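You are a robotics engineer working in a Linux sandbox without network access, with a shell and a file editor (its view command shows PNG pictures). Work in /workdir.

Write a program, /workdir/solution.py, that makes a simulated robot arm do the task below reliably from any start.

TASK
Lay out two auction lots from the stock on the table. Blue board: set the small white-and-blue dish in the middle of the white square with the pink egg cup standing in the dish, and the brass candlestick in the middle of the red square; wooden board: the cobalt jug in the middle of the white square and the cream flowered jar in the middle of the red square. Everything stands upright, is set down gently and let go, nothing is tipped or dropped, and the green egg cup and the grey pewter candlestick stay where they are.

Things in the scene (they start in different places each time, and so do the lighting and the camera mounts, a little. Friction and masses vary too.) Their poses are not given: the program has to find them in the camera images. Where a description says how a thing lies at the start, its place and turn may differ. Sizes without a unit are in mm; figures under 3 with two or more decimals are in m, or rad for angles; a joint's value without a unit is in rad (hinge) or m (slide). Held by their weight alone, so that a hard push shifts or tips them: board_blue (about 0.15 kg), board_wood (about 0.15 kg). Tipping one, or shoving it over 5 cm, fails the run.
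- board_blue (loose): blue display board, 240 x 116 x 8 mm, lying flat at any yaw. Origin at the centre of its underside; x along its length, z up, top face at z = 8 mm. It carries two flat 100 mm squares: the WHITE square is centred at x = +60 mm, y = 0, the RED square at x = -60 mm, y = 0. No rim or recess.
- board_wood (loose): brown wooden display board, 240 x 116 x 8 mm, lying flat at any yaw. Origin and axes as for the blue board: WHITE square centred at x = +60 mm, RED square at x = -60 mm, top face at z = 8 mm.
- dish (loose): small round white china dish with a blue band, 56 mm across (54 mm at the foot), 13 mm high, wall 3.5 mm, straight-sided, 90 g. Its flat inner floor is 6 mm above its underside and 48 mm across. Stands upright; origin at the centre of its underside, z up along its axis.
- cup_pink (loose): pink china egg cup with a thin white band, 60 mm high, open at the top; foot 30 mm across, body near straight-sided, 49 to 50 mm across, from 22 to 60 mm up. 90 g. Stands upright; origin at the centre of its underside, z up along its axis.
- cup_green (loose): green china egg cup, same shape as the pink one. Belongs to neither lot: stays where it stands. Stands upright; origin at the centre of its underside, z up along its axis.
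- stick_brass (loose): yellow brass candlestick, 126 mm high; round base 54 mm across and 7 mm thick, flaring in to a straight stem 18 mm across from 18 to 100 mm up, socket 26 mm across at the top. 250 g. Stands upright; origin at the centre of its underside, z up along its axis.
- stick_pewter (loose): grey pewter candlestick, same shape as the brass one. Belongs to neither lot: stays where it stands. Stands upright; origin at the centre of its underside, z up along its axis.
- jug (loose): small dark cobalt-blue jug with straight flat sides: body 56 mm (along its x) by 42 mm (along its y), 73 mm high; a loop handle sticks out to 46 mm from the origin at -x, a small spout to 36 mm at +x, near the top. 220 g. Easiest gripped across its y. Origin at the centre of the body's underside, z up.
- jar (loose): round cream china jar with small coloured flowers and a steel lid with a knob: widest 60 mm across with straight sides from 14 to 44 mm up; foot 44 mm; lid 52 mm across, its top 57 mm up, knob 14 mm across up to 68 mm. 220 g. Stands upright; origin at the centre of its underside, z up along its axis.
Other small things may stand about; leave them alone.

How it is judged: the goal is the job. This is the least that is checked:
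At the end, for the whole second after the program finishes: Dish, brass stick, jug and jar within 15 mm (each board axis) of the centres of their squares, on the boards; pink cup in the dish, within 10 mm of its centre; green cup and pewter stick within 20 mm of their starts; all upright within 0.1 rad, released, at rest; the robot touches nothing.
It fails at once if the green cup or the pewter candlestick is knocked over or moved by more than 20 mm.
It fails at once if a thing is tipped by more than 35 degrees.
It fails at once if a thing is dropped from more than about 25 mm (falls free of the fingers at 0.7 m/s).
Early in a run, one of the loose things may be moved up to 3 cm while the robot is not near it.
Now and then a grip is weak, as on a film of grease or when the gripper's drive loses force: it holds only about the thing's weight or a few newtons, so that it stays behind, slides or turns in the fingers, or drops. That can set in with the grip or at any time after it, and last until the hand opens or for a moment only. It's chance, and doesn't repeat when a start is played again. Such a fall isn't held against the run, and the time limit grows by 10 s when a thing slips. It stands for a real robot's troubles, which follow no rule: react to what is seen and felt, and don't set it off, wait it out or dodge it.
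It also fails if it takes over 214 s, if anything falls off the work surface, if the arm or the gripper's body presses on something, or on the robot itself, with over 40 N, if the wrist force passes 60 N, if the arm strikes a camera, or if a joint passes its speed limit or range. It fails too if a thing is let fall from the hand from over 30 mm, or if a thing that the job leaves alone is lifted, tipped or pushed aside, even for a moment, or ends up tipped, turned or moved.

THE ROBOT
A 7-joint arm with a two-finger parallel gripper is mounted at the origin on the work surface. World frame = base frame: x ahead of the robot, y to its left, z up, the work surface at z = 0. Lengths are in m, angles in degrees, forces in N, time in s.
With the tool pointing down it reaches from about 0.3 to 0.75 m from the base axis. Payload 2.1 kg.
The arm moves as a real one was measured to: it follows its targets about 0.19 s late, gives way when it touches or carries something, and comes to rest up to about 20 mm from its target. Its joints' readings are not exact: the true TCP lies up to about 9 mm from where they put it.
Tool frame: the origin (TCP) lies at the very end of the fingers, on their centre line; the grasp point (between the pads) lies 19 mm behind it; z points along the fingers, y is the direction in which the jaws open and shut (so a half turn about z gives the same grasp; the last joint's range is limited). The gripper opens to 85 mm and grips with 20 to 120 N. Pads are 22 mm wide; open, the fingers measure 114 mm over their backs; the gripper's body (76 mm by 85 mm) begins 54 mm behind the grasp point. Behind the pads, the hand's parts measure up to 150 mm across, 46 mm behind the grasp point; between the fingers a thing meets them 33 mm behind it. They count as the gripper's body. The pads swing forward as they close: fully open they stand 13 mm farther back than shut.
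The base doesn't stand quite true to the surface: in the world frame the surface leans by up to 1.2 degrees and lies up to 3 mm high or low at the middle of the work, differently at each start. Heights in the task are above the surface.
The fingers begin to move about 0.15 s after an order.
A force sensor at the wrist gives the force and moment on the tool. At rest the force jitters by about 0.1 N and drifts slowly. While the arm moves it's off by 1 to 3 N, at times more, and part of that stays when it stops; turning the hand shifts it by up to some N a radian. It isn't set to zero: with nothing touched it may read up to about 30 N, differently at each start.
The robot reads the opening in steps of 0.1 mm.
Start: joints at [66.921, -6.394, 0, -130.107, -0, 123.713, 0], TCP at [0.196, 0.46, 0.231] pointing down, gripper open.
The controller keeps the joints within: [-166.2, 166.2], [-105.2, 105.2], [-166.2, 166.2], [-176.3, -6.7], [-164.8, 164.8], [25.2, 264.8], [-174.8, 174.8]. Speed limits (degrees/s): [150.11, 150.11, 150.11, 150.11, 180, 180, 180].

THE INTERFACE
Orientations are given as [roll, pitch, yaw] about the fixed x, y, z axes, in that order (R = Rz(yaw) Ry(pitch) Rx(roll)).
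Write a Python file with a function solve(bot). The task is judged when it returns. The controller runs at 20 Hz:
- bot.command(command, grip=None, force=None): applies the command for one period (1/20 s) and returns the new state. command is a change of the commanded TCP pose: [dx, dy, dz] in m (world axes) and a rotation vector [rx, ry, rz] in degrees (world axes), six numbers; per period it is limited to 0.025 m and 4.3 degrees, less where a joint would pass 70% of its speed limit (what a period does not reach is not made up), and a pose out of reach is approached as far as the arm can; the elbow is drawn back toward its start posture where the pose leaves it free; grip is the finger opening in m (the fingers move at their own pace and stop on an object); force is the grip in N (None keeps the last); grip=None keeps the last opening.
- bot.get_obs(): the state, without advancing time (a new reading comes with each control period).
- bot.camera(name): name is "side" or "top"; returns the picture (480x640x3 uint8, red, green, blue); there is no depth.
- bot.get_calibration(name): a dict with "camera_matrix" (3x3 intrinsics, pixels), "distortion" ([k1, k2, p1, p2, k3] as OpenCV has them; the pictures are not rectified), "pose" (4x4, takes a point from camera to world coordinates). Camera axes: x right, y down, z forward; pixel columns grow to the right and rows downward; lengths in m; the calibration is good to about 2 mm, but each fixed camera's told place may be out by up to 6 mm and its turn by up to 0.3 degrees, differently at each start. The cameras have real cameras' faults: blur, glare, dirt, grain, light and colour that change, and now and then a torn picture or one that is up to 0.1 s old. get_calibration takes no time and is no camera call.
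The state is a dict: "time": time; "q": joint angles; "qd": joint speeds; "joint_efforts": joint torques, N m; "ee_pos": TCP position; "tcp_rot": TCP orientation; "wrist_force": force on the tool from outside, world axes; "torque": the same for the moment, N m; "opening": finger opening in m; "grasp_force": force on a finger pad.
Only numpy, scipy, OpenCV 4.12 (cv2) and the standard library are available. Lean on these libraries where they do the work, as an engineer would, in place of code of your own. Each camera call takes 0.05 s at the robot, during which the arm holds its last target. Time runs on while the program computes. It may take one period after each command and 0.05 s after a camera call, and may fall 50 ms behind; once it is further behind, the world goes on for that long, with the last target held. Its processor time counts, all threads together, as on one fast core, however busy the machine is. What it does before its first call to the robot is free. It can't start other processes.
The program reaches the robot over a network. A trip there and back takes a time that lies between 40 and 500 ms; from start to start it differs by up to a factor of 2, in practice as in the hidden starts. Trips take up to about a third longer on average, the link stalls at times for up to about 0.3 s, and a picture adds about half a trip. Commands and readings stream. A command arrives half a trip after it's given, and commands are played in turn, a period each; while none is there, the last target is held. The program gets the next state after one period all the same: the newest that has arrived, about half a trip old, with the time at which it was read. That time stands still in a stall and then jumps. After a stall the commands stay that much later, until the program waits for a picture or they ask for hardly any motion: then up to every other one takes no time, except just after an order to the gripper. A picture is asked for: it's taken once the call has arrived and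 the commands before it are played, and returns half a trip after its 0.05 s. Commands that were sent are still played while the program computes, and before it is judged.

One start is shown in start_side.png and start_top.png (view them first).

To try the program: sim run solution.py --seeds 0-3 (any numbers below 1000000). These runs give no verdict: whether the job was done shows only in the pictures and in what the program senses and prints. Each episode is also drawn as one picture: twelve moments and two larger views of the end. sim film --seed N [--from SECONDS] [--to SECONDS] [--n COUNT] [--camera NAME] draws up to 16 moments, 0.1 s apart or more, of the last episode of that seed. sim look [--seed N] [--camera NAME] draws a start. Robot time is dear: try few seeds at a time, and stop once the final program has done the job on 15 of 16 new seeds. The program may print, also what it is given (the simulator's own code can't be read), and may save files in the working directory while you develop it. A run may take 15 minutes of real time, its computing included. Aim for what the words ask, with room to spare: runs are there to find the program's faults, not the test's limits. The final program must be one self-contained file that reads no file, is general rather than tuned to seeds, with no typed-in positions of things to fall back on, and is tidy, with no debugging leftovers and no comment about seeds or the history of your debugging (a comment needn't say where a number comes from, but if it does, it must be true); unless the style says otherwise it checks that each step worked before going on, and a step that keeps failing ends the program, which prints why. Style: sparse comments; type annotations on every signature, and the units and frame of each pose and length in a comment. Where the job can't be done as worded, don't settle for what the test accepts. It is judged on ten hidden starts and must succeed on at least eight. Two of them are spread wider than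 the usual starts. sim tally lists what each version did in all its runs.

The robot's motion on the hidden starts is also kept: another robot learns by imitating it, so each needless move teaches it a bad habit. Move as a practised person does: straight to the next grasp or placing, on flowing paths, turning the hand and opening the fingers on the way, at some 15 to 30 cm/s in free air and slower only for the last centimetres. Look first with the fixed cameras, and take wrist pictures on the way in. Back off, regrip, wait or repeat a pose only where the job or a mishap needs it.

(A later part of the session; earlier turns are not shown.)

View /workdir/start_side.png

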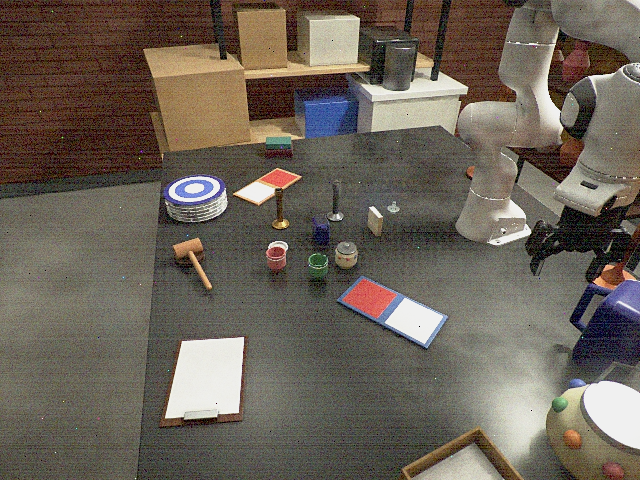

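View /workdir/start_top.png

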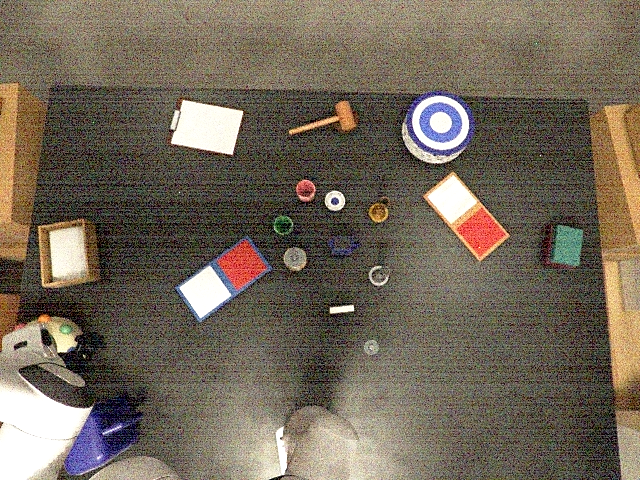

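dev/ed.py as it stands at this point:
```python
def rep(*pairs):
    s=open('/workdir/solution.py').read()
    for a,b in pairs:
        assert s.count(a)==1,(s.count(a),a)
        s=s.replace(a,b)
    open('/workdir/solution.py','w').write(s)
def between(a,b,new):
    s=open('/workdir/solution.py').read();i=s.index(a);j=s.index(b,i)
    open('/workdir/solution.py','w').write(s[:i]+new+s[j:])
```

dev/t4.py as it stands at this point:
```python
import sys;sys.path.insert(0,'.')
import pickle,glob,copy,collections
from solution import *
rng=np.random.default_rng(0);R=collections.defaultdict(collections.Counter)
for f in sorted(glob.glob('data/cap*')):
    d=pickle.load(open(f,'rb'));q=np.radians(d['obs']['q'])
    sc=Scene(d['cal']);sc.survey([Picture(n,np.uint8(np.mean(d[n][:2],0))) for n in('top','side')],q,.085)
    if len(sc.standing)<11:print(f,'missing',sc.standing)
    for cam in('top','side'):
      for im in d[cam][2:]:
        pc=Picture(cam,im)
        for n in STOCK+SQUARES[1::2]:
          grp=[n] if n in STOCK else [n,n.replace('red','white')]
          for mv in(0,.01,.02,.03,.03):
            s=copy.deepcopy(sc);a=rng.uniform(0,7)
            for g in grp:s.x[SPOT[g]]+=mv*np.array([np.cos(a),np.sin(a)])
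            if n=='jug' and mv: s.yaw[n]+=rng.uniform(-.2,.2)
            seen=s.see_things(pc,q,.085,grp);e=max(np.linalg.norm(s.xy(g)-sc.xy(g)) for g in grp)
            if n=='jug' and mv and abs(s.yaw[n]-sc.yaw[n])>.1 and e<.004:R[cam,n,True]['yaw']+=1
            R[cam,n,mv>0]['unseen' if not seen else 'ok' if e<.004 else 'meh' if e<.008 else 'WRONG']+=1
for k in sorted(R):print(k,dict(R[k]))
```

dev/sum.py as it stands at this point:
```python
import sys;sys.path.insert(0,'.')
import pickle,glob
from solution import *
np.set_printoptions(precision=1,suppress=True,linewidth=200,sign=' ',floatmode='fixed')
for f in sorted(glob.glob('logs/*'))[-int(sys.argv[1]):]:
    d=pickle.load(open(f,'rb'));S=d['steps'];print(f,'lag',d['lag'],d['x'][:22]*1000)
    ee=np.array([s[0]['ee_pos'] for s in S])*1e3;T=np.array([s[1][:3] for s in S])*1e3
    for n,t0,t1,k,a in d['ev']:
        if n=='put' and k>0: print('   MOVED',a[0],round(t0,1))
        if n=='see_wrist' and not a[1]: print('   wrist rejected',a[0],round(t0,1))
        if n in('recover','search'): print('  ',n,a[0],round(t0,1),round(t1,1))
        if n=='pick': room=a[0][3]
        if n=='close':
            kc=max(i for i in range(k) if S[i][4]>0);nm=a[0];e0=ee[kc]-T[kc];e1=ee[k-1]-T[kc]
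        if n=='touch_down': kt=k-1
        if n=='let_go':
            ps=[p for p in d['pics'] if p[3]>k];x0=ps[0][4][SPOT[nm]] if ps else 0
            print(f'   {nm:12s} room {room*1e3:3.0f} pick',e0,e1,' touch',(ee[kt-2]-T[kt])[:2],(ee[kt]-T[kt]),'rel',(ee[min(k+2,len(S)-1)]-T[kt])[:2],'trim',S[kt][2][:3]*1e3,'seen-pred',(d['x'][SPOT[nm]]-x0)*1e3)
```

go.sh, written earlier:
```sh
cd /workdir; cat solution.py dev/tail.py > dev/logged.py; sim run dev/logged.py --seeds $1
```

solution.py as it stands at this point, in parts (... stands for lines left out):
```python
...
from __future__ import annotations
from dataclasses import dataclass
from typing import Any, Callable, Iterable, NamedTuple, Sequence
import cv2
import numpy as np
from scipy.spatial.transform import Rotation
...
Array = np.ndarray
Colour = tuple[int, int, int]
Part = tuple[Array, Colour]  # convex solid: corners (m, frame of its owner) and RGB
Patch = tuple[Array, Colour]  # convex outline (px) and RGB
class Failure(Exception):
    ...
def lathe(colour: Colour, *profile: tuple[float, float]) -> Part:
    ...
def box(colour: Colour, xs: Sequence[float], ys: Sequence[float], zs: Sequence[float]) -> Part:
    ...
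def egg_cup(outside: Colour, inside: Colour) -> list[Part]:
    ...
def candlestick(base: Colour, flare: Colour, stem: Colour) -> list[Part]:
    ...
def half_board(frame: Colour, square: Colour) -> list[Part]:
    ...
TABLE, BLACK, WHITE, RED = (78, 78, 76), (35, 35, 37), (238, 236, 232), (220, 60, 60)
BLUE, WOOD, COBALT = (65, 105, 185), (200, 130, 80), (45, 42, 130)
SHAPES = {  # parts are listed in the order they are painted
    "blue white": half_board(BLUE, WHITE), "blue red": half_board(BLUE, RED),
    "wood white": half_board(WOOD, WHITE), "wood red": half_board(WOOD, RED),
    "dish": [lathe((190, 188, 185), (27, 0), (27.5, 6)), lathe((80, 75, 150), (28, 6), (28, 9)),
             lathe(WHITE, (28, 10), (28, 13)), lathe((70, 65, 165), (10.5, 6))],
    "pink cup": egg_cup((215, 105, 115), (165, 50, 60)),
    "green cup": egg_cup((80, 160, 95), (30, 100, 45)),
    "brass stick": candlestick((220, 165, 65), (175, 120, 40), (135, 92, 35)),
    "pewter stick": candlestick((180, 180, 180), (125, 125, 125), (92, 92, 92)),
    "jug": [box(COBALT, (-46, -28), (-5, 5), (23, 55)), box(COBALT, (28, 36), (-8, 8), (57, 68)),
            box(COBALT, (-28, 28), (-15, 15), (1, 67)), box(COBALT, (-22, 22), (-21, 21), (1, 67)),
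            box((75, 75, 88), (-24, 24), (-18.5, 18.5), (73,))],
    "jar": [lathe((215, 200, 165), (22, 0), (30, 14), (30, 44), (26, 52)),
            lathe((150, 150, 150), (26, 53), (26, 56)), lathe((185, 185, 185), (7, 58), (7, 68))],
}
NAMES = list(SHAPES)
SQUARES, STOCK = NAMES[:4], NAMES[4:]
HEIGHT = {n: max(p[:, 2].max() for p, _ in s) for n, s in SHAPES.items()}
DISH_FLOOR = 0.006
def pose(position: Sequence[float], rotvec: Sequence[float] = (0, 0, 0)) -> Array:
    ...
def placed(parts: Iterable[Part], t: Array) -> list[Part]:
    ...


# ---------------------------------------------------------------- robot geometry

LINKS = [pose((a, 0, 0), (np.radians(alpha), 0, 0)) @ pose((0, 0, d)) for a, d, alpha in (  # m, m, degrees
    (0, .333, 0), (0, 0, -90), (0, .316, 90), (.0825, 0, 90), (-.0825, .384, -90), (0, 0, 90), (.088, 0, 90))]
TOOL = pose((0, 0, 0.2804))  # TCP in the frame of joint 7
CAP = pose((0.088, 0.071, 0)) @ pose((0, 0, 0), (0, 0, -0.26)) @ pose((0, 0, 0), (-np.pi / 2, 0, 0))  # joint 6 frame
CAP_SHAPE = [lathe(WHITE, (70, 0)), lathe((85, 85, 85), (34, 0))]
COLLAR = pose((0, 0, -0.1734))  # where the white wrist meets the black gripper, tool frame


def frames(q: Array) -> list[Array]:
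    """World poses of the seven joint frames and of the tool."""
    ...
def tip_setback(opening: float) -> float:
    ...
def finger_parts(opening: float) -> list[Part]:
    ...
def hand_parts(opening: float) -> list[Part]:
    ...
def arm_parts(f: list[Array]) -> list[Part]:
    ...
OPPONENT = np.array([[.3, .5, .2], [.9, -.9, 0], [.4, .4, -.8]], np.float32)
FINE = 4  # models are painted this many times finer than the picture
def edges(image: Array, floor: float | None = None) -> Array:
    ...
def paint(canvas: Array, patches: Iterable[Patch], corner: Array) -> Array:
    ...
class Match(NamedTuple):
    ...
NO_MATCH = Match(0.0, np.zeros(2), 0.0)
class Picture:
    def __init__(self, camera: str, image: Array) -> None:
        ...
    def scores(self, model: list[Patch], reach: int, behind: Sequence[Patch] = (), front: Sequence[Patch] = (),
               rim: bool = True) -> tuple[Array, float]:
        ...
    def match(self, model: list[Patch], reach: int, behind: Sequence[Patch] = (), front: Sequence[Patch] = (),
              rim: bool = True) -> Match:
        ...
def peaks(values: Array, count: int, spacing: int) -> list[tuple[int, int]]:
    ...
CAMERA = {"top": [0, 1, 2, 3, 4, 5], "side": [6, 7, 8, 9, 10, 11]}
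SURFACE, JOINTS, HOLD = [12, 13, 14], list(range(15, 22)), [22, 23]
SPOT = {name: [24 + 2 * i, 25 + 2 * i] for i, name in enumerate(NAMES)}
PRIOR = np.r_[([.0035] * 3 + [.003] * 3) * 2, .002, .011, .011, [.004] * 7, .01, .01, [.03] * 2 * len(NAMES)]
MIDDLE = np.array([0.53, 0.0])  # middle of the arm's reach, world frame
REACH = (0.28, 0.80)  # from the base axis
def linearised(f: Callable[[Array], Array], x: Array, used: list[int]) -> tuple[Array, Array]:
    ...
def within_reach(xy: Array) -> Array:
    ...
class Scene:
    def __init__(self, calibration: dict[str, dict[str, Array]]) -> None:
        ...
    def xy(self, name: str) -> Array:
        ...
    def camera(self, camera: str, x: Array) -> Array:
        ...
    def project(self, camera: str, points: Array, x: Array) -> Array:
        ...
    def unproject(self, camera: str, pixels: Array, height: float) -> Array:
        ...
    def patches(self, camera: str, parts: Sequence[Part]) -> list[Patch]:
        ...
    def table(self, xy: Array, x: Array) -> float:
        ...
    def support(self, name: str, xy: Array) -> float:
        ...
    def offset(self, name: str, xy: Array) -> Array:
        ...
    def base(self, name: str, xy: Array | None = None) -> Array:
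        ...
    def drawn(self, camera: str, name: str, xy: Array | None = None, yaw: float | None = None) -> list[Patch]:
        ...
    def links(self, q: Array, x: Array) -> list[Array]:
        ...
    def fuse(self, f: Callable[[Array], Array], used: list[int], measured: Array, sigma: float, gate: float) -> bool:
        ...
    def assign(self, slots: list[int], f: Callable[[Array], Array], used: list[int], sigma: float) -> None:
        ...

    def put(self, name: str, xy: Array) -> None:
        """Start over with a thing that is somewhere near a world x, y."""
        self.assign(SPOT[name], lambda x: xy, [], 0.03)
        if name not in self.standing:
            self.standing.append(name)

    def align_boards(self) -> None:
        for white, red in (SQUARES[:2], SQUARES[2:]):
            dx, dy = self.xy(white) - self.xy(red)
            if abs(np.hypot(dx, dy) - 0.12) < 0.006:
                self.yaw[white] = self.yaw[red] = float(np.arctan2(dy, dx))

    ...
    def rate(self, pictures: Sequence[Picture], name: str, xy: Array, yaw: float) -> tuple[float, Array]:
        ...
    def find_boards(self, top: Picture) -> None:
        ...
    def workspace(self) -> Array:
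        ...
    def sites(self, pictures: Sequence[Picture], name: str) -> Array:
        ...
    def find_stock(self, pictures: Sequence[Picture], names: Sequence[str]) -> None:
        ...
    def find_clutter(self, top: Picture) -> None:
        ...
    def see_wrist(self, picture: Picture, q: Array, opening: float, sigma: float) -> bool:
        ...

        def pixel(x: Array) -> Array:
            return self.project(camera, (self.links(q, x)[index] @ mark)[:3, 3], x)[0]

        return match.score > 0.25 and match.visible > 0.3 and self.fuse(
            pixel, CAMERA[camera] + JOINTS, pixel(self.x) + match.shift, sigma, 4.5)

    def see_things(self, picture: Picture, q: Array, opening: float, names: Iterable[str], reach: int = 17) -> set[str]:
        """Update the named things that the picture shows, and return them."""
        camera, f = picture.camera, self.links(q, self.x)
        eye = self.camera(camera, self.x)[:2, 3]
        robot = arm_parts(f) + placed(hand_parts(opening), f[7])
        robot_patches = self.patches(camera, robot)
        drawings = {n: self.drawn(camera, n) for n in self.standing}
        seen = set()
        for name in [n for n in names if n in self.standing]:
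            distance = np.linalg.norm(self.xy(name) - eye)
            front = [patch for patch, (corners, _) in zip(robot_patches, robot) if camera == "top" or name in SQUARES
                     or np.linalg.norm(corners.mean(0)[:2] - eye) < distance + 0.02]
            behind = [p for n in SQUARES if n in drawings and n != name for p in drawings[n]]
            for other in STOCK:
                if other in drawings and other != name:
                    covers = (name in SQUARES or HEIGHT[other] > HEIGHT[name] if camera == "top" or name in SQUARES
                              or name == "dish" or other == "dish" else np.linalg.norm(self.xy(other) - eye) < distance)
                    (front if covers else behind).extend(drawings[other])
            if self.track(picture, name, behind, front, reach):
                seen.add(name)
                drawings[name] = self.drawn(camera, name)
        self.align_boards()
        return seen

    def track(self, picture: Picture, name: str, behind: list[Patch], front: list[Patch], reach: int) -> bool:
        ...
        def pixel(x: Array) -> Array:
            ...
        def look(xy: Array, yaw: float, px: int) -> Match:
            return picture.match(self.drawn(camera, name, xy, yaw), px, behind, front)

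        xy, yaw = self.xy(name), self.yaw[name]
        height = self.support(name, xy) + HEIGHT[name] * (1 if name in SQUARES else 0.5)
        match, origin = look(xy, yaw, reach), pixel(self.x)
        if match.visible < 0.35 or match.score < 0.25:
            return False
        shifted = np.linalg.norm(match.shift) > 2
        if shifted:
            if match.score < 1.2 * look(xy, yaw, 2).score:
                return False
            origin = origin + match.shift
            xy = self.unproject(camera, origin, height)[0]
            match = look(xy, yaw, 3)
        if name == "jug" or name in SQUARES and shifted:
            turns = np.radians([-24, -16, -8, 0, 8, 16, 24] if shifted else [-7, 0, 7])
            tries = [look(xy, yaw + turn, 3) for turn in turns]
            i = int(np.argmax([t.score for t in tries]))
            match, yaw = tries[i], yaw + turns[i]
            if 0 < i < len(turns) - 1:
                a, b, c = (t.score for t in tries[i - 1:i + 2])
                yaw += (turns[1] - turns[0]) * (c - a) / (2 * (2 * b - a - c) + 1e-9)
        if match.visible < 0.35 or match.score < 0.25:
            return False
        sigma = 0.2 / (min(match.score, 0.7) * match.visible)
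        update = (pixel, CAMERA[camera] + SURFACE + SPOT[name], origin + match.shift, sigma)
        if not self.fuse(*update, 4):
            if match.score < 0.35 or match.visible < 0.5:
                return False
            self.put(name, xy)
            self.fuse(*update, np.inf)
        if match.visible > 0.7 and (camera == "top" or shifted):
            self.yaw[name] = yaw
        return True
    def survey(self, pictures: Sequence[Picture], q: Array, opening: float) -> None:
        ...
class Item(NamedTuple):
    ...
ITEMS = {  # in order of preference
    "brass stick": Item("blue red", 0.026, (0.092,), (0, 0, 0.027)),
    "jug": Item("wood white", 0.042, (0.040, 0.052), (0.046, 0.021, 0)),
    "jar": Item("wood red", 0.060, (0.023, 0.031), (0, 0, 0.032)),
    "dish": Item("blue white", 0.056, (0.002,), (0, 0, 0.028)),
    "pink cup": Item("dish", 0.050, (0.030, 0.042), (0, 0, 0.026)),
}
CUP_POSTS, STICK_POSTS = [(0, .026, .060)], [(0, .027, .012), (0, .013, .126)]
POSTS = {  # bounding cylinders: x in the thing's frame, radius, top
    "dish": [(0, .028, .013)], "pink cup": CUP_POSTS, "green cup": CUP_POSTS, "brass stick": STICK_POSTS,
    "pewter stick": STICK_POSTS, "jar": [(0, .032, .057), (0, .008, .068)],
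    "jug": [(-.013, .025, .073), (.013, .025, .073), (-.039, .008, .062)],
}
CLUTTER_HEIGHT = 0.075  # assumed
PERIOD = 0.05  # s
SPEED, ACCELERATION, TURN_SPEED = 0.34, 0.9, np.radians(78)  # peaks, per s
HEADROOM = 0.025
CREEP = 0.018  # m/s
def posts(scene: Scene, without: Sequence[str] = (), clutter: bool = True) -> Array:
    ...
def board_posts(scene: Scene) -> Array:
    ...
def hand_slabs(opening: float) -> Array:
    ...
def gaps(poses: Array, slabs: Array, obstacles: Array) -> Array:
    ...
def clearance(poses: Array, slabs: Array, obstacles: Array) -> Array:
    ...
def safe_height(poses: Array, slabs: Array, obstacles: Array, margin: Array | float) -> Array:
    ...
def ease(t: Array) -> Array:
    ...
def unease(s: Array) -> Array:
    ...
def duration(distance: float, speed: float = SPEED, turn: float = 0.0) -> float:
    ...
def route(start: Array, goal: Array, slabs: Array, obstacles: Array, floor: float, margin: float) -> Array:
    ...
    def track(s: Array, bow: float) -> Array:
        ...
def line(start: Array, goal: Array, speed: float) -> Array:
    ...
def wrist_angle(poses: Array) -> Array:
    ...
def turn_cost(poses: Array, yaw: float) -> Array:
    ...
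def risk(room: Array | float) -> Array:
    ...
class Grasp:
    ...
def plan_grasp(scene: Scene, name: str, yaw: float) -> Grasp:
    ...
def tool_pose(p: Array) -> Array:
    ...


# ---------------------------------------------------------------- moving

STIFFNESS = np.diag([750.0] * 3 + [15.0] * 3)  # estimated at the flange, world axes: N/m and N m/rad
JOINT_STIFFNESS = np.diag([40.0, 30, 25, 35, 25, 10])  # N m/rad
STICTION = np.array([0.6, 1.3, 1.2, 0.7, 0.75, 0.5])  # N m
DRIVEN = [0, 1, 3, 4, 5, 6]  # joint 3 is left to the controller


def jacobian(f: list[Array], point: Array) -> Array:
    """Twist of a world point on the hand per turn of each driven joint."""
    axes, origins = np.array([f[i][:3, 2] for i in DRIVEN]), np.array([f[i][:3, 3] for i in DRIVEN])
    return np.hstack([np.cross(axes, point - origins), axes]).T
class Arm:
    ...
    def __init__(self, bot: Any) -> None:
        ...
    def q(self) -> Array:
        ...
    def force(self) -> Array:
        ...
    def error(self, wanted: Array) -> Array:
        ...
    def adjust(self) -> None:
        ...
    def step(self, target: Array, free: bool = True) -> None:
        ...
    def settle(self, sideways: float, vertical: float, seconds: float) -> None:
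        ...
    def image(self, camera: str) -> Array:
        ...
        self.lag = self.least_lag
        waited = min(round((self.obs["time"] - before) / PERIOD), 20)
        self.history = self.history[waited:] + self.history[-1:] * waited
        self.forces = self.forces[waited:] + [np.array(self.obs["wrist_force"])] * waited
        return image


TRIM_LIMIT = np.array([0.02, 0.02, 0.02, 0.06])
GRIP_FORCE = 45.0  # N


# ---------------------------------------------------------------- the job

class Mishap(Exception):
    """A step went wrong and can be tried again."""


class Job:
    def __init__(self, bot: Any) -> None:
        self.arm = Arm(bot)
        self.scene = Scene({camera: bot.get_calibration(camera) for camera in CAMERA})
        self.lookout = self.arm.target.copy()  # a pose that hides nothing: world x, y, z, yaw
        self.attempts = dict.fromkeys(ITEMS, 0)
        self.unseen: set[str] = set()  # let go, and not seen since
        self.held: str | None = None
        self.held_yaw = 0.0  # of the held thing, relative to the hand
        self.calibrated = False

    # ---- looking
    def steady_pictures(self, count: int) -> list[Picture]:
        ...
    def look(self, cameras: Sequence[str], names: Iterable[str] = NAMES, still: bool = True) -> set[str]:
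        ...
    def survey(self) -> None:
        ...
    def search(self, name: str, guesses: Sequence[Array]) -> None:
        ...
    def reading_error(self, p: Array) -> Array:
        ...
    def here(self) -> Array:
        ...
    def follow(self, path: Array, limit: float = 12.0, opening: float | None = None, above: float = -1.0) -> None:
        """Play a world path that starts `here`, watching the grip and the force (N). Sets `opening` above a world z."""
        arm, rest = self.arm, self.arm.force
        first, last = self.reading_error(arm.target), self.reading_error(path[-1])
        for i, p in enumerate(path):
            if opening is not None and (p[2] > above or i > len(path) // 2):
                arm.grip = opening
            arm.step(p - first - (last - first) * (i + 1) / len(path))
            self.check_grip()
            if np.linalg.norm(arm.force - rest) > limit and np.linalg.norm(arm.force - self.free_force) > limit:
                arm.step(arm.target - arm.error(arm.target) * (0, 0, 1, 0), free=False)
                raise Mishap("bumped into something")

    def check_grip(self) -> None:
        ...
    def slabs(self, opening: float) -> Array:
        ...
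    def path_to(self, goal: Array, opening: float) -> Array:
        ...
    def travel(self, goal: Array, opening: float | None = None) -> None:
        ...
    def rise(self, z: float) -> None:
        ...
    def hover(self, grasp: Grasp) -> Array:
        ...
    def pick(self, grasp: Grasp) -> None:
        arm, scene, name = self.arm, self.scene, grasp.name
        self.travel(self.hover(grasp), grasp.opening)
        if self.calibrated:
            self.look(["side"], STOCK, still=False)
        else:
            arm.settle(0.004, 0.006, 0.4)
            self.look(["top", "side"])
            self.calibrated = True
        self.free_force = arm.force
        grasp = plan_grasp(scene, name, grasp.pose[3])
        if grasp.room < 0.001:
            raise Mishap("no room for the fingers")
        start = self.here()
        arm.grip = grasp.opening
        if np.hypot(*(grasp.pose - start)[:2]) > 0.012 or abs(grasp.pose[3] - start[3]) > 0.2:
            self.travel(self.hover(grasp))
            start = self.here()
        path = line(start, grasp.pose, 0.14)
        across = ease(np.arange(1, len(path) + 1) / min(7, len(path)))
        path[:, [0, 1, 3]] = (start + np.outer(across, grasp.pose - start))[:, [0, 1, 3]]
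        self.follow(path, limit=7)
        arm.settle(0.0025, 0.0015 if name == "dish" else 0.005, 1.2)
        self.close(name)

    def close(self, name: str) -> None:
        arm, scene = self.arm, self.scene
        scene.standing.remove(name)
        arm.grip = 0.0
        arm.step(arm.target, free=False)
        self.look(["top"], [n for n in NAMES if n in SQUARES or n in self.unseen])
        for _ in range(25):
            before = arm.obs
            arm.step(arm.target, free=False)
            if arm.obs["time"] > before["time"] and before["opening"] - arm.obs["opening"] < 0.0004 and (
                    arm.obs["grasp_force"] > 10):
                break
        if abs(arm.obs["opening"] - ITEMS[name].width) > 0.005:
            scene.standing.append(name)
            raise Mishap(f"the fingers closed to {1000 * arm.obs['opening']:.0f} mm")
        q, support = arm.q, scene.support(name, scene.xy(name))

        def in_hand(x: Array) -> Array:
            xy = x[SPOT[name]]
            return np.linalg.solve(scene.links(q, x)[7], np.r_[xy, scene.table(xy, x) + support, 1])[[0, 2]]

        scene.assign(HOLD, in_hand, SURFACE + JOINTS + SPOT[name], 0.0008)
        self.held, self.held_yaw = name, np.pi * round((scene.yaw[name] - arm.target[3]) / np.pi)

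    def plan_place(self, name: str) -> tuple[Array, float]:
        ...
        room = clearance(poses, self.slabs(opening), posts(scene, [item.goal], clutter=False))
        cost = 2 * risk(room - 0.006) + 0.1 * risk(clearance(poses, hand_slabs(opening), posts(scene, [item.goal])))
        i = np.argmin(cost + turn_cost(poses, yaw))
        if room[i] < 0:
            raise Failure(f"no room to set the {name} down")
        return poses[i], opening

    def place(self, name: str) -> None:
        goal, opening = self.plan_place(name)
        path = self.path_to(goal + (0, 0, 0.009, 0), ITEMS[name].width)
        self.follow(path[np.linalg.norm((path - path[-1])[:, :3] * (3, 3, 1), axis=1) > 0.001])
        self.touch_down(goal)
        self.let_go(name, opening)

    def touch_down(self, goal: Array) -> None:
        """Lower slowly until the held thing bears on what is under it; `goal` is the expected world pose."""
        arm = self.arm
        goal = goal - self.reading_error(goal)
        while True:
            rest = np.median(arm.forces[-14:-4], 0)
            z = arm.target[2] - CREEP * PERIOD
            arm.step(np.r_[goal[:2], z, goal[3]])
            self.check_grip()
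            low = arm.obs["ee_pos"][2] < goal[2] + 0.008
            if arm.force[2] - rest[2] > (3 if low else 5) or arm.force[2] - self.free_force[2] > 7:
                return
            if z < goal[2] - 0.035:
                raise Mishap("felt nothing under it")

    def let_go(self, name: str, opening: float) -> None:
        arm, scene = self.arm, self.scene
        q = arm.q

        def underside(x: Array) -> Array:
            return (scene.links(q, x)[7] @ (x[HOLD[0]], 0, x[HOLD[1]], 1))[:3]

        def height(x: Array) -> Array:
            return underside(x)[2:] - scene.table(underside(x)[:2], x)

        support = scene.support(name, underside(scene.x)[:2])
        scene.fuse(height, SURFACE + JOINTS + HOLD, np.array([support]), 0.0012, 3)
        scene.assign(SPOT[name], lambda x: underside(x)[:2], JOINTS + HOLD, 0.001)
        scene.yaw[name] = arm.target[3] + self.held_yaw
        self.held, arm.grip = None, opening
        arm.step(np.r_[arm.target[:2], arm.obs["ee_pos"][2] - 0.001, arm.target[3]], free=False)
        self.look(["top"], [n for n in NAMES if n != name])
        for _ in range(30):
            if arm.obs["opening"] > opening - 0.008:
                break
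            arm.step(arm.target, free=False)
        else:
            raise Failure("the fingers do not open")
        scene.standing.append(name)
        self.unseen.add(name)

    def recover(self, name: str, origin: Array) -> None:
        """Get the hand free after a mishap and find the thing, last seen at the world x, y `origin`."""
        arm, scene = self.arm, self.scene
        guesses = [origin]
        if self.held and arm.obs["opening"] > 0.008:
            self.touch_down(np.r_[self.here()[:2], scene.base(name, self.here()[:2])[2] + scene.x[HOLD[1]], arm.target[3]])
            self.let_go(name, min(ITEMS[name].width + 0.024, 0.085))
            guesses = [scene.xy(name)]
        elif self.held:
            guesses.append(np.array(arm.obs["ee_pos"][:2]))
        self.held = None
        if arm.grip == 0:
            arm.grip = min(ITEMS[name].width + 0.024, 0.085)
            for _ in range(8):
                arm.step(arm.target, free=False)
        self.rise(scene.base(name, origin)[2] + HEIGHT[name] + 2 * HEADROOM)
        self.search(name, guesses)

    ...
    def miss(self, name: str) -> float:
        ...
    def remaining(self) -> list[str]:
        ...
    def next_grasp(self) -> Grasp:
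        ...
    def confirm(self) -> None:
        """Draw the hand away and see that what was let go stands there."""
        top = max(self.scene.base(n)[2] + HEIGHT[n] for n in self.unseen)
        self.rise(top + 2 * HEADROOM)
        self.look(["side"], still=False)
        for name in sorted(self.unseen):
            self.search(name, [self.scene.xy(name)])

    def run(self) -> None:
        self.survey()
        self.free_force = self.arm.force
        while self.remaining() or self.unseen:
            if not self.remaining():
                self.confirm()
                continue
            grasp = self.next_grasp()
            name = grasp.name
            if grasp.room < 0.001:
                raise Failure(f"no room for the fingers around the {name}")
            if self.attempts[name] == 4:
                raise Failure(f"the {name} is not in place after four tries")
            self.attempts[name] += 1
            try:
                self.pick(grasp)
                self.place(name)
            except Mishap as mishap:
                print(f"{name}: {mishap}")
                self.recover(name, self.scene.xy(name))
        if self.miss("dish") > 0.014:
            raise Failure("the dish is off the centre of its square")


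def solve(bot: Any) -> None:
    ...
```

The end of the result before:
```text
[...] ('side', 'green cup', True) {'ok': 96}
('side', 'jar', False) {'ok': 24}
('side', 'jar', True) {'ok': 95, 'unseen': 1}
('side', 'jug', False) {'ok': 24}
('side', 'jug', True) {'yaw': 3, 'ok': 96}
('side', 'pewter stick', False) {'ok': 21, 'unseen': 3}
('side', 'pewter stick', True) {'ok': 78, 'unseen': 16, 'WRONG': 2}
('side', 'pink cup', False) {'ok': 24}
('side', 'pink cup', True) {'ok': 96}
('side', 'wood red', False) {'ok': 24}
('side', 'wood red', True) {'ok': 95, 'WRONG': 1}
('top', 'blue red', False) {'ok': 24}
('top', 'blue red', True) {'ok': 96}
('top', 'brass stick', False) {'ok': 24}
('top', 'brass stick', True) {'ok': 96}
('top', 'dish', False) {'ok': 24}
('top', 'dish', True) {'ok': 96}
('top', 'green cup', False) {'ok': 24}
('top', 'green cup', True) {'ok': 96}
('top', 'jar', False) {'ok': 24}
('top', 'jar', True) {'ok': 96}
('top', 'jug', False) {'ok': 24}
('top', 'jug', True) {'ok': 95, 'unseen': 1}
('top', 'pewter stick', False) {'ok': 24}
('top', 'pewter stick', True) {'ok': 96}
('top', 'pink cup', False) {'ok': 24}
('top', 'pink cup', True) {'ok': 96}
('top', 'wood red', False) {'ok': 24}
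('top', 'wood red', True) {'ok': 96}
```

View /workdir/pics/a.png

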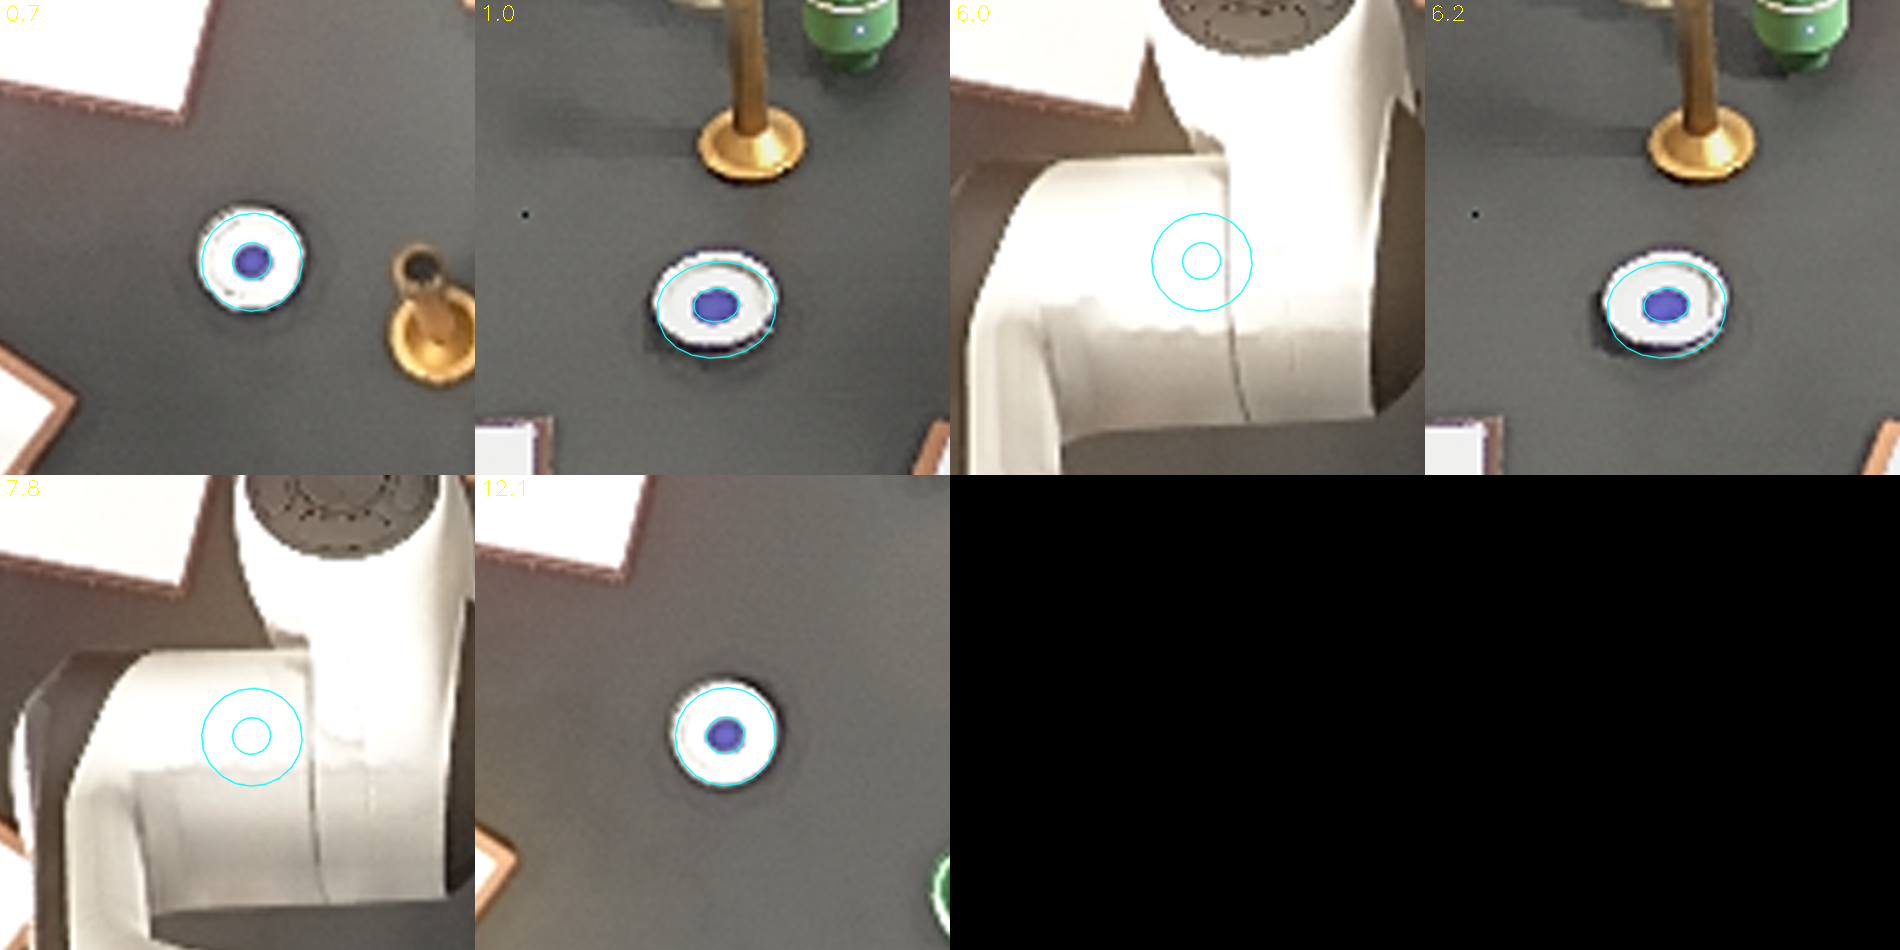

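```bash
cd /workdir; python3 - <<'E'
import sys;sys.path.insert(0,'dev')
from ed import *
rep(("pose((0.088, 0.071, 0)) @ pose((0, 0, 0), (0, 0, -0.26))","pose((0.0876, 0.0683, 0.002), (0, 0, -0.26))"),
("\n\nTRIM_LIMIT = np.array([0.02, 0.02, 0.02, 0.06])\nGRIP_FORCE = 45.0  # N\n",""),
("DRIVEN = [","TRIM_LIMIT = np.array([0.02, 0.02, 0.02, 0.06])  # world x, y, z, yaw\nGRIP_FORCE = 45.0  # N\nDRIVEN = ["),
("        self.calibrated = False\n","        self.calibrated = False\n        self.free_force = self.arm.force  # N, world axes, with nothing touched\n"),
("        self.survey()\n        self.free_force = self.arm.force\n","        self.survey()\n"),
('self.look(["side"], STOCK, still=False)','self.look(["side"], still=False)'),
("reach: int = 17","reach: int = 19"),
("""            self.fuse(*update, np.inf)
""","""            self.fuse(*update, np.inf)
            if name in SQUARES:
                self.drag_other_half(name, yaw)
"""),
("""    def align_boards(""","""    def drag_other_half(self, name: str, yaw: float) -> None:
        \"\"\"A square has moved, and its board now has this world yaw.\"\"\"
        i = SQUARES.index(name)
        other, xy = SQUARES[i ^ 1], self.xy(name) + (0.12 if i % 2 else -0.12) * np.array([np.cos(yaw), np.sin(yaw)])
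        if np.linalg.norm(xy - self.xy(other)) > 0.008:
            self.put(other, xy)
            self.yaw[other] = yaw

    def align_boards("""),
("JOINTS + HOLD, 0.001)","JOINTS + HOLD, 0.002)"),
('''                raise Mishap("bumped into something")''','''                raise Bump("bumped into something")'''),
('''class Job:''','''class Bump(Mishap):
    """The wrist felt a force where none was expected."""


class Job:'''),
)
between("    def close(self","        q, support = arm.q",'''    def squeeze(self) -> bool:
        """Close the fingers, looking at the boards meanwhile; true if they press firmly."""
        arm = self.arm
        arm.grip = 0.0
        arm.step(arm.target, free=False)
        self.look(["top"], [n for n in NAMES if n in SQUARES or n in self.unseen])
        for _ in range(arm.least_lag + 14):
            before = arm.obs
            arm.step(arm.target, free=False)
            stopped = arm.obs["time"] > before["time"] and before["opening"] - arm.obs["opening"] < 0.002
            if stopped and arm.obs["grasp_force"] > GRIP_FORCE / 2:
                return True
        return False

    def spread(self, opening: float) -> None:
        """Open the fingers and wait for them."""
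        self.arm.grip = opening
        for _ in range(40):
            if self.arm.obs["opening"] > opening - 0.008:
                return
            self.arm.step(self.arm.target, free=False)
        raise Failure("the fingers do not open")

    def close(self, name: str) -> None:
        arm, scene, opening = self.arm, self.scene, self.arm.grip
        scene.standing.remove(name)
        firm = self.squeeze()
        if not firm and arm.obs["opening"] > 0.008:
            print(f"{name}: weak grip, gripping again")
            self.spread(opening)
            firm = self.squeeze()
        if not firm or abs(arm.obs["opening"] - ITEMS[name].width) > 0.005:
            scene.standing.append(name)
            raise Mishap(f"bad grip, {1000 * arm.obs['opening']:.0f} mm at {arm.obs['grasp_force']:.0f} N")
''')
between("    def place(self","    def let_go(",'''    def place(self, name: str) -> None:
        goal, opening = self.plan_place(name)
        for _ in range(3):
            path = self.path_to(goal + (0, 0, 0.009, 0), ITEMS[name].width)
            try:
                self.follow(path[np.linalg.norm((path - path[-1])[:, :3] * (3, 3, 1), axis=1) > 0.001])
                break
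            except Bump:
                if np.hypot(*(self.here() - goal)[:2]) < 0.005:  # it hangs lower than it was gripped
                    break
                self.rise(self.here()[2] + 0.04)
        else:
            raise Failure(f"the way is blocked for the {name}")
        self.touch_down(goal)
        self.let_go(name, opening)

    def touch_down(self, goal: Array) -> None:
        """Lower slowly until the held thing bears on what is under it; `goal` is the expected world x, y, z, yaw."""
        arm, bearing = self.arm, 0
        goal = goal - self.reading_error(goal)
        while arm.target[2] > goal[2] - 0.035:
            before, height = arm.obs, arm.obs["ee_pos"][2] - goal[2]
            arm.step(np.r_[goal[:2], arm.target[2] - CREEP * PERIOD, goal[3]], free=arm.target[2] > goal[2] + 0.001)
            self.check_grip()
            if arm.obs["time"] == before["time"]:
                continue
            push = arm.forces[-1][2] - min(np.median(arm.forces[-26:-6], 0)[2], self.free_force[2] + 2)
            bearing = bearing + 1 if push > 3 and before["ee_pos"][2] - arm.obs["ee_pos"][2] < 0.0005 else 0
            if bearing >= 4 or height < 0.004 and (push > 4.5 or bearing):
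                return
        raise Mishap("felt nothing under it")

''')
between('''        for _ in range(30):
            if arm.obs["opening"] > opening - 0.008''',"        scene.standing.append(name)\n        self.unseen","        self.spread(opening)\n")
between("        if arm.grip == 0:","        self.rise(scene.base(name, origin)","        if arm.grip == 0:\n            self.spread(min(ITEMS[name].width + 0.024, 0.085))\n")
E
python3 dev/t4.py | grep -E "red|WRONG"; time bash dev/go.sh 5-12 | grep -v drawn; python3 dev/sum.py 8
```

```text
('side', 'blue red', False) {'ok': 24}
('side', 'blue red', True) {'ok': 93, 'WRONG': 3}
('side', 'brass stick', True) {'ok': 89, 'meh': 6, 'WRONG': 1}
('side', 'pewter stick', True) {'ok': 74, 'unseen': 17, 'WRONG': 5}
('side', 'wood red', False) {'ok': 24}
('side', 'wood red', True) {'ok': 96}
('top', 'blue red', False) {'ok': 24}
('top', 'blue red', True) {'ok': 96}
('top', 'wood red', False) {'ok': 24}
('top', 'wood red', True) {'ok': 96}
seed 5: ran (49.48 s, 2.1 s of it while the program computed)
  peaks (forces smoothed over 0.04 s; joint_speed as a share of its limit): {'wrist_N': 8.79, 'joint_speed': 0.41}
  printed:
    Done; mm off centre: brass stick 8, jug 2, jar 3, dish 5, pink cup 4
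    log /workdir/logs/1799221714_37803.pkl
seed 6: ran (50.29 s, 2.17 s of it while the program computed)
  peaks (forces smoothed over 0.04 s; joint_speed as a share of its limit): {'wrist_N': 12.26, 'joint_speed': 0.33}
  printed:
    Done; mm off centre: brass stick 0, jug 7, jar 3, dish 4, pink cup 3
    log /workdir/logs/1799221714_97602.pkl
seed 7: ran (47.44 s, 2.17 s of it while the program computed)
  peaks (forces smoothed over 0.04 s; joint_speed as a share of its limit): {'wrist_N': 10.92, 'joint_speed': 0.45}
  printed:
    Done; mm off centre: brass stick 5, jug 4, jar 1, dish 1, pink cup 3
    log /workdir/logs/1799221708_82886.pkl
seed 8: ran (50.06 s, 1.97 s of it while the program computed)
  peaks (forces smoothed over 0.04 s; joint_speed as a share of its limit): {'wrist_N': 8.97, 'joint_speed': 0.28}
  printed:
    Done; mm off centre: brass stick 1, jug 7, jar 3, dish 4, pink cup 4
    log /workdir/logs/1799221709_10164.pkl
seed 9: ran (58.9 s, 2.08 s of it while the program computed)
  peaks (forces smoothed over 0.04 s; joint_speed as a share of its limit): {'wrist_N': 10.91, 'joint_speed': 0.35}
  printed:
    jar: it slipped out of the fingers
    Done; mm off centre: brass stick 5, jug 4, jar 3, dish 4, pink cup 2
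    log /workdir/logs/1799221823_28558.pkl
seed 10: ran (47.81 s, 2.02 s of it while the program computed)
  peaks (forces smoothed over 0.04 s; joint_speed as a share of its limit): {'wrist_N': 14.39, 'joint_speed': 0.41}
  printed:
    Done; mm off centre: brass stick 7, jug 8, jar 6, dish 3, pink cup 3
    log /workdir/logs/1799221795_35893.pkl
seed 11: ran (49.79 s, 1.97 s of it while the program computed)
  peaks (forces smoothed over 0.04 s; joint_speed as a share of its limit): {'wrist_N': 9.28, 'joint_speed': 0.43}
  printed:
    Done; mm off centre: brass stick 6, jug 7, jar 1, dish 6, pink cup 4
    log /workdir/logs/1799221792_5517.pkl
seed 12: ran (53.93 s, 1.99 s of it while the program computed)
  peaks (forces smoothed over 0.04 s; joint_speed as a share of its limit): {'wrist_N': 14.75, 'joint_speed': 0.38}
  printed:
    Done; mm off centre: brass stick 4, jug 2, jar 4, dish 8, pink cup 4
    log /workdir/logs/1799221806_54789.pkl
8 run
logs/1799221708_82886.pkl lag 8 [ 0.8 -0.6  1.8  1.2 -3.1  0.9 -0.3  3.8  2.0  2.1  1.9  0.4  2.5  8.3 14.4  3.6  1.7  5.7 -0.3  3.0  0.7 -0.0]
   MOVED pink cup 7.0
   brass stick  room  34 pick [-0.9  0.4  3.9] [ 0.1  1.9  0.9]  touch [-8.0 -2.4] [-6.8  0.2 -2.3] rel [-1.0  3.6] trim [ 2.7  0.8  7.3] seen-pred [ 7.1  7.2]
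   jug          room  60 pick [-1.0 -1.3  2.7] [ 0.2 -1.7  0.3]  touch [-0.4 -2.7] [-0.1 -2.6  8.8] rel [ 2.5 -2.6] trim [ 1.6  0.3  4.6] seen-pred [-0.9  0.8]
   jar          room  22 pick [-2.2  0.1 -1.8] [ 1.4  1.2  1.0]  touch [ 0.6 -1.5] [ 1.0 -1.4  6.7] rel [ 2.6 -1.9] trim [ 2.1 -0.3  2.0] seen-pred [ 0.2  1.8]
   dish         room  41 pick [-1.4 -0.6  0.4] [ 3.5 -0.6  2.9]  touch [-3.8 -0.3] [-2.2 -0.5 -4.2] rel [ 0.8  1.0] trim [ 1.1 -0.3 -4.0] seen-pred [ 1.0  0.7]
   pink cup     room  28 pick [-1.6 -1.4 -3.1] [ 3.6 -0.9  0.2]  touch [-0.7  1.6] [-0.6  1.7  9.9] rel [ 0.0  2.0] trim [ 1.9 -0.9  1.0] seen-pred [ 0.7  1.2]
logs/1799221709_10164.pkl lag 7 [-0.2  0.3  3.9  0.4 -2.2  0.4 -1.7  4.0 -0.1 -2.3  0.4  0.4  0.3 -4.6 -3.6  1.2 -0.7  3.4 -0.9  3.8 -2.8  0.0]
   MOVED blue white 5.9
   MOVED blue red 5.9
   brass stick  room  79 pick [ 1.9  1.1  4.2] [ 2.3  0.6 -2.3]  touch [-0.1  0.6] [  0.3   0.6  11.1] rel [ 0.8  0.8] trim [ 0.4 -0.5  6.9] seen-pred [-2.0  2.1]
   jug          room  31 pick [-0.2  1.9  4.2] [ 0.3  0.3  1.3]  touch [-2.6  5.4] [-1.9  5.0  9.3] rel [ 0.4  2.9] trim [ 2.6 -1.5  6.7] seen-pred [ 3.2  2.8]
   jar          room  27 pick [-2.1  0.4  4.0] [-1.5  0.2 -1.3]  touch [-1.6 -2.7] [-1.4 -2.7 13.4] rel [-0.4 -2.9] trim [ 0.6 -0.1  9.2] seen-pred [ 2.0  0.1]
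   dish         room 100 pick [ 3.9 -0.5 -1.0] [ 5.0  0.5  0.6]  touch [-0.4 -2.7] [ 0.0 -2.5 12.9] rel [ 2.0 -1.6] trim [ 1.2  2.8  6.1] seen-pred [ 1.3 -1.0]
   pink cup     room  27 pick [-1.0  1.4  2.0] [ 0.1  0.4  0.4]  touch [ 0.6 -1.1] [ 0.7 -1.1  7.5] rel [ 1.6 -0.8] trim [-1.1  3.1  4.1] seen-pred [-0.3 -1.9]
logs/1799221714_37803.pkl lag 7 [ 3.0  0.2 -1.6 -0.1 -2.5 -2.2  0.1  3.3  1.0  2.1  2.2  2.1 -0.8 -4.7 17.3  1.1  1.0  4.6 -0.9  4.3 -0.6 -0.1]
   MOVED jug 6.0
   brass stick  room  60 pick [ 0.6  1.5  2.4] [ 1.4  0.6  0.0]  touch [-5.9  1.5] [-5.5  2.2 -4.3] rel [-0.8  3.2] trim [ 2.5 -0.7  4.0] seen-pred [ 4.9  5.0]
   jug          room  31 pick [ 0.7 -0.6  4.5] [ 0.5 -0.1 -0.3]  touch [-3.5  2.0] [-2.1 -0.1 -0.9] rel [ 2.3 -1.8] trim [ 1.5 -0.2  1.9] seen-pred [ 4.5 -0.2]
   jar          room  18 pick [-0.6  0.8  4.4] [-0.5 -0.2 -2.9]  touch [-1.4 -0.1] [-0.5 -0.4  7.4] rel [ 3.2  1.0] trim [ 2.0 -0.9  7.2] seen-pred [ 0.9  3.0]
   dish         room  78 pick [ 1.5  1.7  0.5] [ 5.9  0.5  3.6]  touch [-0.7  2.0] [ 0.0  1.2  6.0] rel [ 1.3 -0.1] trim [ 2.3 -5.0  1.1] seen-pred [ 4.4  2.2]
   pink cup     room  25 pick [-0.4 -1.0  4.7] [-0.1 -0.2  1.8]  touch [ 0.3  1.1] [ 0.4  1.0  8.4] rel [ 0.6  1.0] trim [-0.3 -2.8  2.6] seen-pred [ 2.6  2.6]
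logs/1799221714_97602.pkl lag 6 [ 2.5 -0.9  1.6  0.1 -2.9  1.9 -0.6  0.2  4.8 -0.6 -2.1 -1.4  0.9 -9.1  3.1  2.2  1.0  5.4  1.3  2.4 -2.1 -0.0]
   MOVED dish 12.4
   brass stick  room  33 pick [-0.8  0.6  2.8] [-0.0  1.7 -0.0]  touch [ 1.6 -0.8] [ 2.0 -0.6  9.1] rel [ 3.8 -0.3] trim [ 0.8  0.4  3.5] seen-pred [-1.2  1.0]
   jug          room 100 pick [-1.5  1.7 -0.3] [-0.5 -0.1  0.2]  touch [ 0.6  3.3] [ 0.8  3.2  8.6] rel [ 2.5  2.1] trim [ 0.9 -0.1  5.0] seen-pred [ 3.4  2.3]
   jar          room  22 pick [-1.9  0.8  2.4] [-1.3  1.0 -2.9]  touch [-2.1  3.4] [-2.0  3.5 10.0] rel [ 1.8  1.9] trim [ 2.4 -0.2 10.1] seen-pred [ 3.0 -0.5]
   dish         room  40 pick [ 1.3 -1.6  1.0] [ 0.5 -6.4  1.6]  touch [ 0.5 -1.4] [ 1.0 -1.3  4.9] rel [ 2.6 -1.1] trim [ 0.8  0.4  2.3] seen-pred [ 3.1  1.1]
   pink cup     room  83 pick [-0.5  0.7  1.9] [-0.3  0.6 -3.0]  touch [ 0.5 -1.7] [ 0.6 -1.6  8.0] rel [ 2.4 -1.2] trim [ 0.2  0.8  3.4] seen-pred [ 1.8 -0.5]
logs/1799221792_5517.pkl lag 7 [ 1.5 -3.2 -0.3  2.5 -0.9 -0.0  2.4  1.4 -0.3  0.8  5.3 -0.5 -1.5 10.1 -7.6  3.1 -1.9  4.6 -0.8  2.9 -0.6  0.1]
   MOVED dish 6.5
   brass stick  room  32 pick [ 0.5  0.9  2.6] [ 1.2  0.1  0.4]  touch [-1.0 -3.0] [ 0.0 -2.4 10.2] rel [ 3.5 -0.1] trim [ 4.1  3.1  8.7] seen-pred [-2.6 -1.1]
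   jug          room  44 pick [ 1.1  1.8  4.9] [ 1.2 -0.7  0.7]  touch [ 0.5  1.8] [  0.7   2.0  12.0] rel [ 1.8  1.8] trim [ 0.1  0.1  9.0] seen-pred [ 4.9  0.2]
   jar          room  44 pick [-1.9  0.0 -1.8] [ 3.6 -0.3  1.4]  touch [-3.0 -2.0] [-2.7 -2.0  3.4] rel [ 0.7 -3.2] trim [ 3.1  1.8  3.9] seen-pred [ 3.2  2.6]
   dish         room  69 pick [-0.3 -0.0  1.4] [ 3.7 -1.0  4.0]  touch [ 1.9 -1.6] [ 2.8 -1.0  7.0] rel [ 3.7 -0.7] trim [ 0.5  0.6  1.5] seen-pred [ 4.0  0.2]
   pink cup     room  56 pick [-0.6  1.3  2.6] [ 0.1  0.4 -1.3]  touch [-0.4 -3.0] [ 0.2 -2.7 13.1] rel [ 1.7 -1.8] trim [ 0.8  0.3  6.3] seen-pred [ 2.0 -0.8]
logs/1799221795_35893.pkl lag 7 [  0.9   0.1   0.5   2.5   0.5  -1.7   1.0   0.8   4.1   2.1   0.7   2.0   0.0 -15.8   6.9   1.7   2.1   5.6   0.7   6.4  -0.8   0.0]
   MOVED pink cup 6.1
   brass stick  room  21 pick [-1.5  0.2  3.2] [-1.0 -1.5 -1.0]  touch [-0.5  1.2] [-0.6  1.1  3.3] rel [ 0.6  2.0] trim [ 1.0 -0.3  1.2] seen-pred [-1.7  2.8]
   jug          room  20 pick [-1.6  1.7  1.0] [-0.7  0.1  0.3]  touch [ 0.1  3.3] [ 0.7  3.4  6.7] rel [ 2.2  3.9] trim [ 4.1  0.5  1.4] seen-pred [ 1.8  2.8]
   jar          room  19 pick [-0.5 -2.0  0.2] [-0.2 -0.3 -2.9]  touch [-2.2  3.8] [-1.8  3.7 10.9] rel [ 0.2  3.4] trim [ 3.0 -1.5  4.1] seen-pred [ 3.9  1.3]
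   dish         room  28 pick [-2.4  0.4  0.2] [ 2.1  0.0  3.3]  touch [-0.4  0.4] [-0.1  0.5 17.7] rel [ 0.7  0.5] trim [ 0.0 -0.2 10.0] seen-pred [ 2.4  0.4]
   pink cup     room  96 pick [ 0.6  2.0 -0.5] [ 5.3  2.2 -5.5]  touch [-2.1 -1.9] [-1.2 -1.8  8.5] rel [-0.1 -2.1] trim [ 3.8  1.5  2.4] seen-pred [ 2.1 -1.0]
logs/1799221806_54789.pkl lag 7 [  3.9  -0.6  -0.3  -0.0  -0.2  -2.9  -0.6   1.7   2.4  -1.2   3.6  -0.2   1.5  20.3 -11.2   2.9   0.9   5.0  -0.2   2.5  -0.0   0.0]
   MOVED jug 6.7
   brass stick  room  63 pick [-1.3  0.4  4.3] [-1.1  0.1 -0.4]  touch [-1.7  0.8] [-1.0  0.9  3.5] rel [ 2.5  1.1] trim [ 2.4 -0.5  3.3] seen-pred [ 4.8 -1.2]
   jug          room  64 pick [-0.3 -2.2 -1.6] [ 0.6  0.8 -0.4]  touch [ 1.5 -0.6] [ 2.1 -0.8  5.4] rel [ 3.6 -2.8] trim [ 2.0 -0.5  1.0] seen-pred [-1.0  2.8]
   jar          room  57 pick [-2.3  0.8  2.5] [-0.5  0.7 -1.3]  touch [-3.0 -3.9] [-2.7 -3.7  4.5] rel [ 1.7 -1.6] trim [ 3.7  3.6  4.3] seen-pred [-1.0  1.8]
   dish         room 100 pick [ 3.3  0.3  2.0] [ 4.6  0.8  3.3]  touch [ 0.4  3.3] [ 0.5  3.4  9.7] rel [ 0.8  2.1] trim [ 0.6 -2.1  2.3] seen-pred [ 0.1  4.4]
   pink cup     room  24 pick [-0.8 -1.1  4.3] [ 0.1 -1.0  0.3]  touch [ 1.0  1.3] [ 1.3  1.3  7.4] rel [ 2.2  1.4] trim [ 0.5 -1.4  1.5] seen-pred [ 1.5  0.7]
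logs/1799221823_28558.pkl lag 7 [  5.5   4.6   1.1  -0.7  -1.9  -3.3  -0.6  -3.8   0.5   4.4   1.5   2.5  -0.1 -13.1  -7.8   3.8   2.2   3.5   0.2   0.2  -0.4  -0.0]
   MOVED brass stick 6.5
   brass stick  room  32 pick [-1.5  1.3  1.8] [ 0.0  1.4 -0.0]  touch [ 1.3  2.7] [  1.8   2.9  13.6] rel [ 2.4  2.2] trim [  0.4   0.1  11.6] seen-pred [ 0.9  0.9]
   jug          room  29 pick [ 0.1 -1.1  2.7] [ 0.4 -0.7 -2.1]  touch [-2.7 -4.1] [-2.5 -4.3 10.4] rel [ 2.3 -2.3] trim [ 0.7  0.2  9.4] seen-pred [-0.3  1.2]
   MOVED jar 30.2
   search jar 30.2 30.7
   recover jar 28.7 30.7
   jar          room  72 pick [ 0.1  1.9 -1.4] [ 3.3 -2.7  2.8]  touch [-0.3 -2.3] [-0.2 -2.6 12.9] rel [ 1.1 -2.7] trim [ 0.2 -0.4 10.1] seen-pred [-1.1  0.1]
   dish         room  25 pick [-1.1 -0.2  1.4] [ 0.9  0.1  2.4]  touch [ 2.2  1.2] [ 3.1  1.0  7.4] rel [ 3.7  0.9] trim [ 2.8 -0.4  2.3] seen-pred [ 0.1  0.9]
   pink cup     room  27 pick [-2.2  0.9 -3.9] [ 4.3  0.0 -0.0]  touch [ 0.5  0.7] [ 0.6  0.6  6.1] rel [ 1.4  0.8] trim [ 0.4 -0.4  2.7] seen-pred [ 0.5  0.6]

real	3m24.823s
user	0m0.037s
sys	0m0.015s
```

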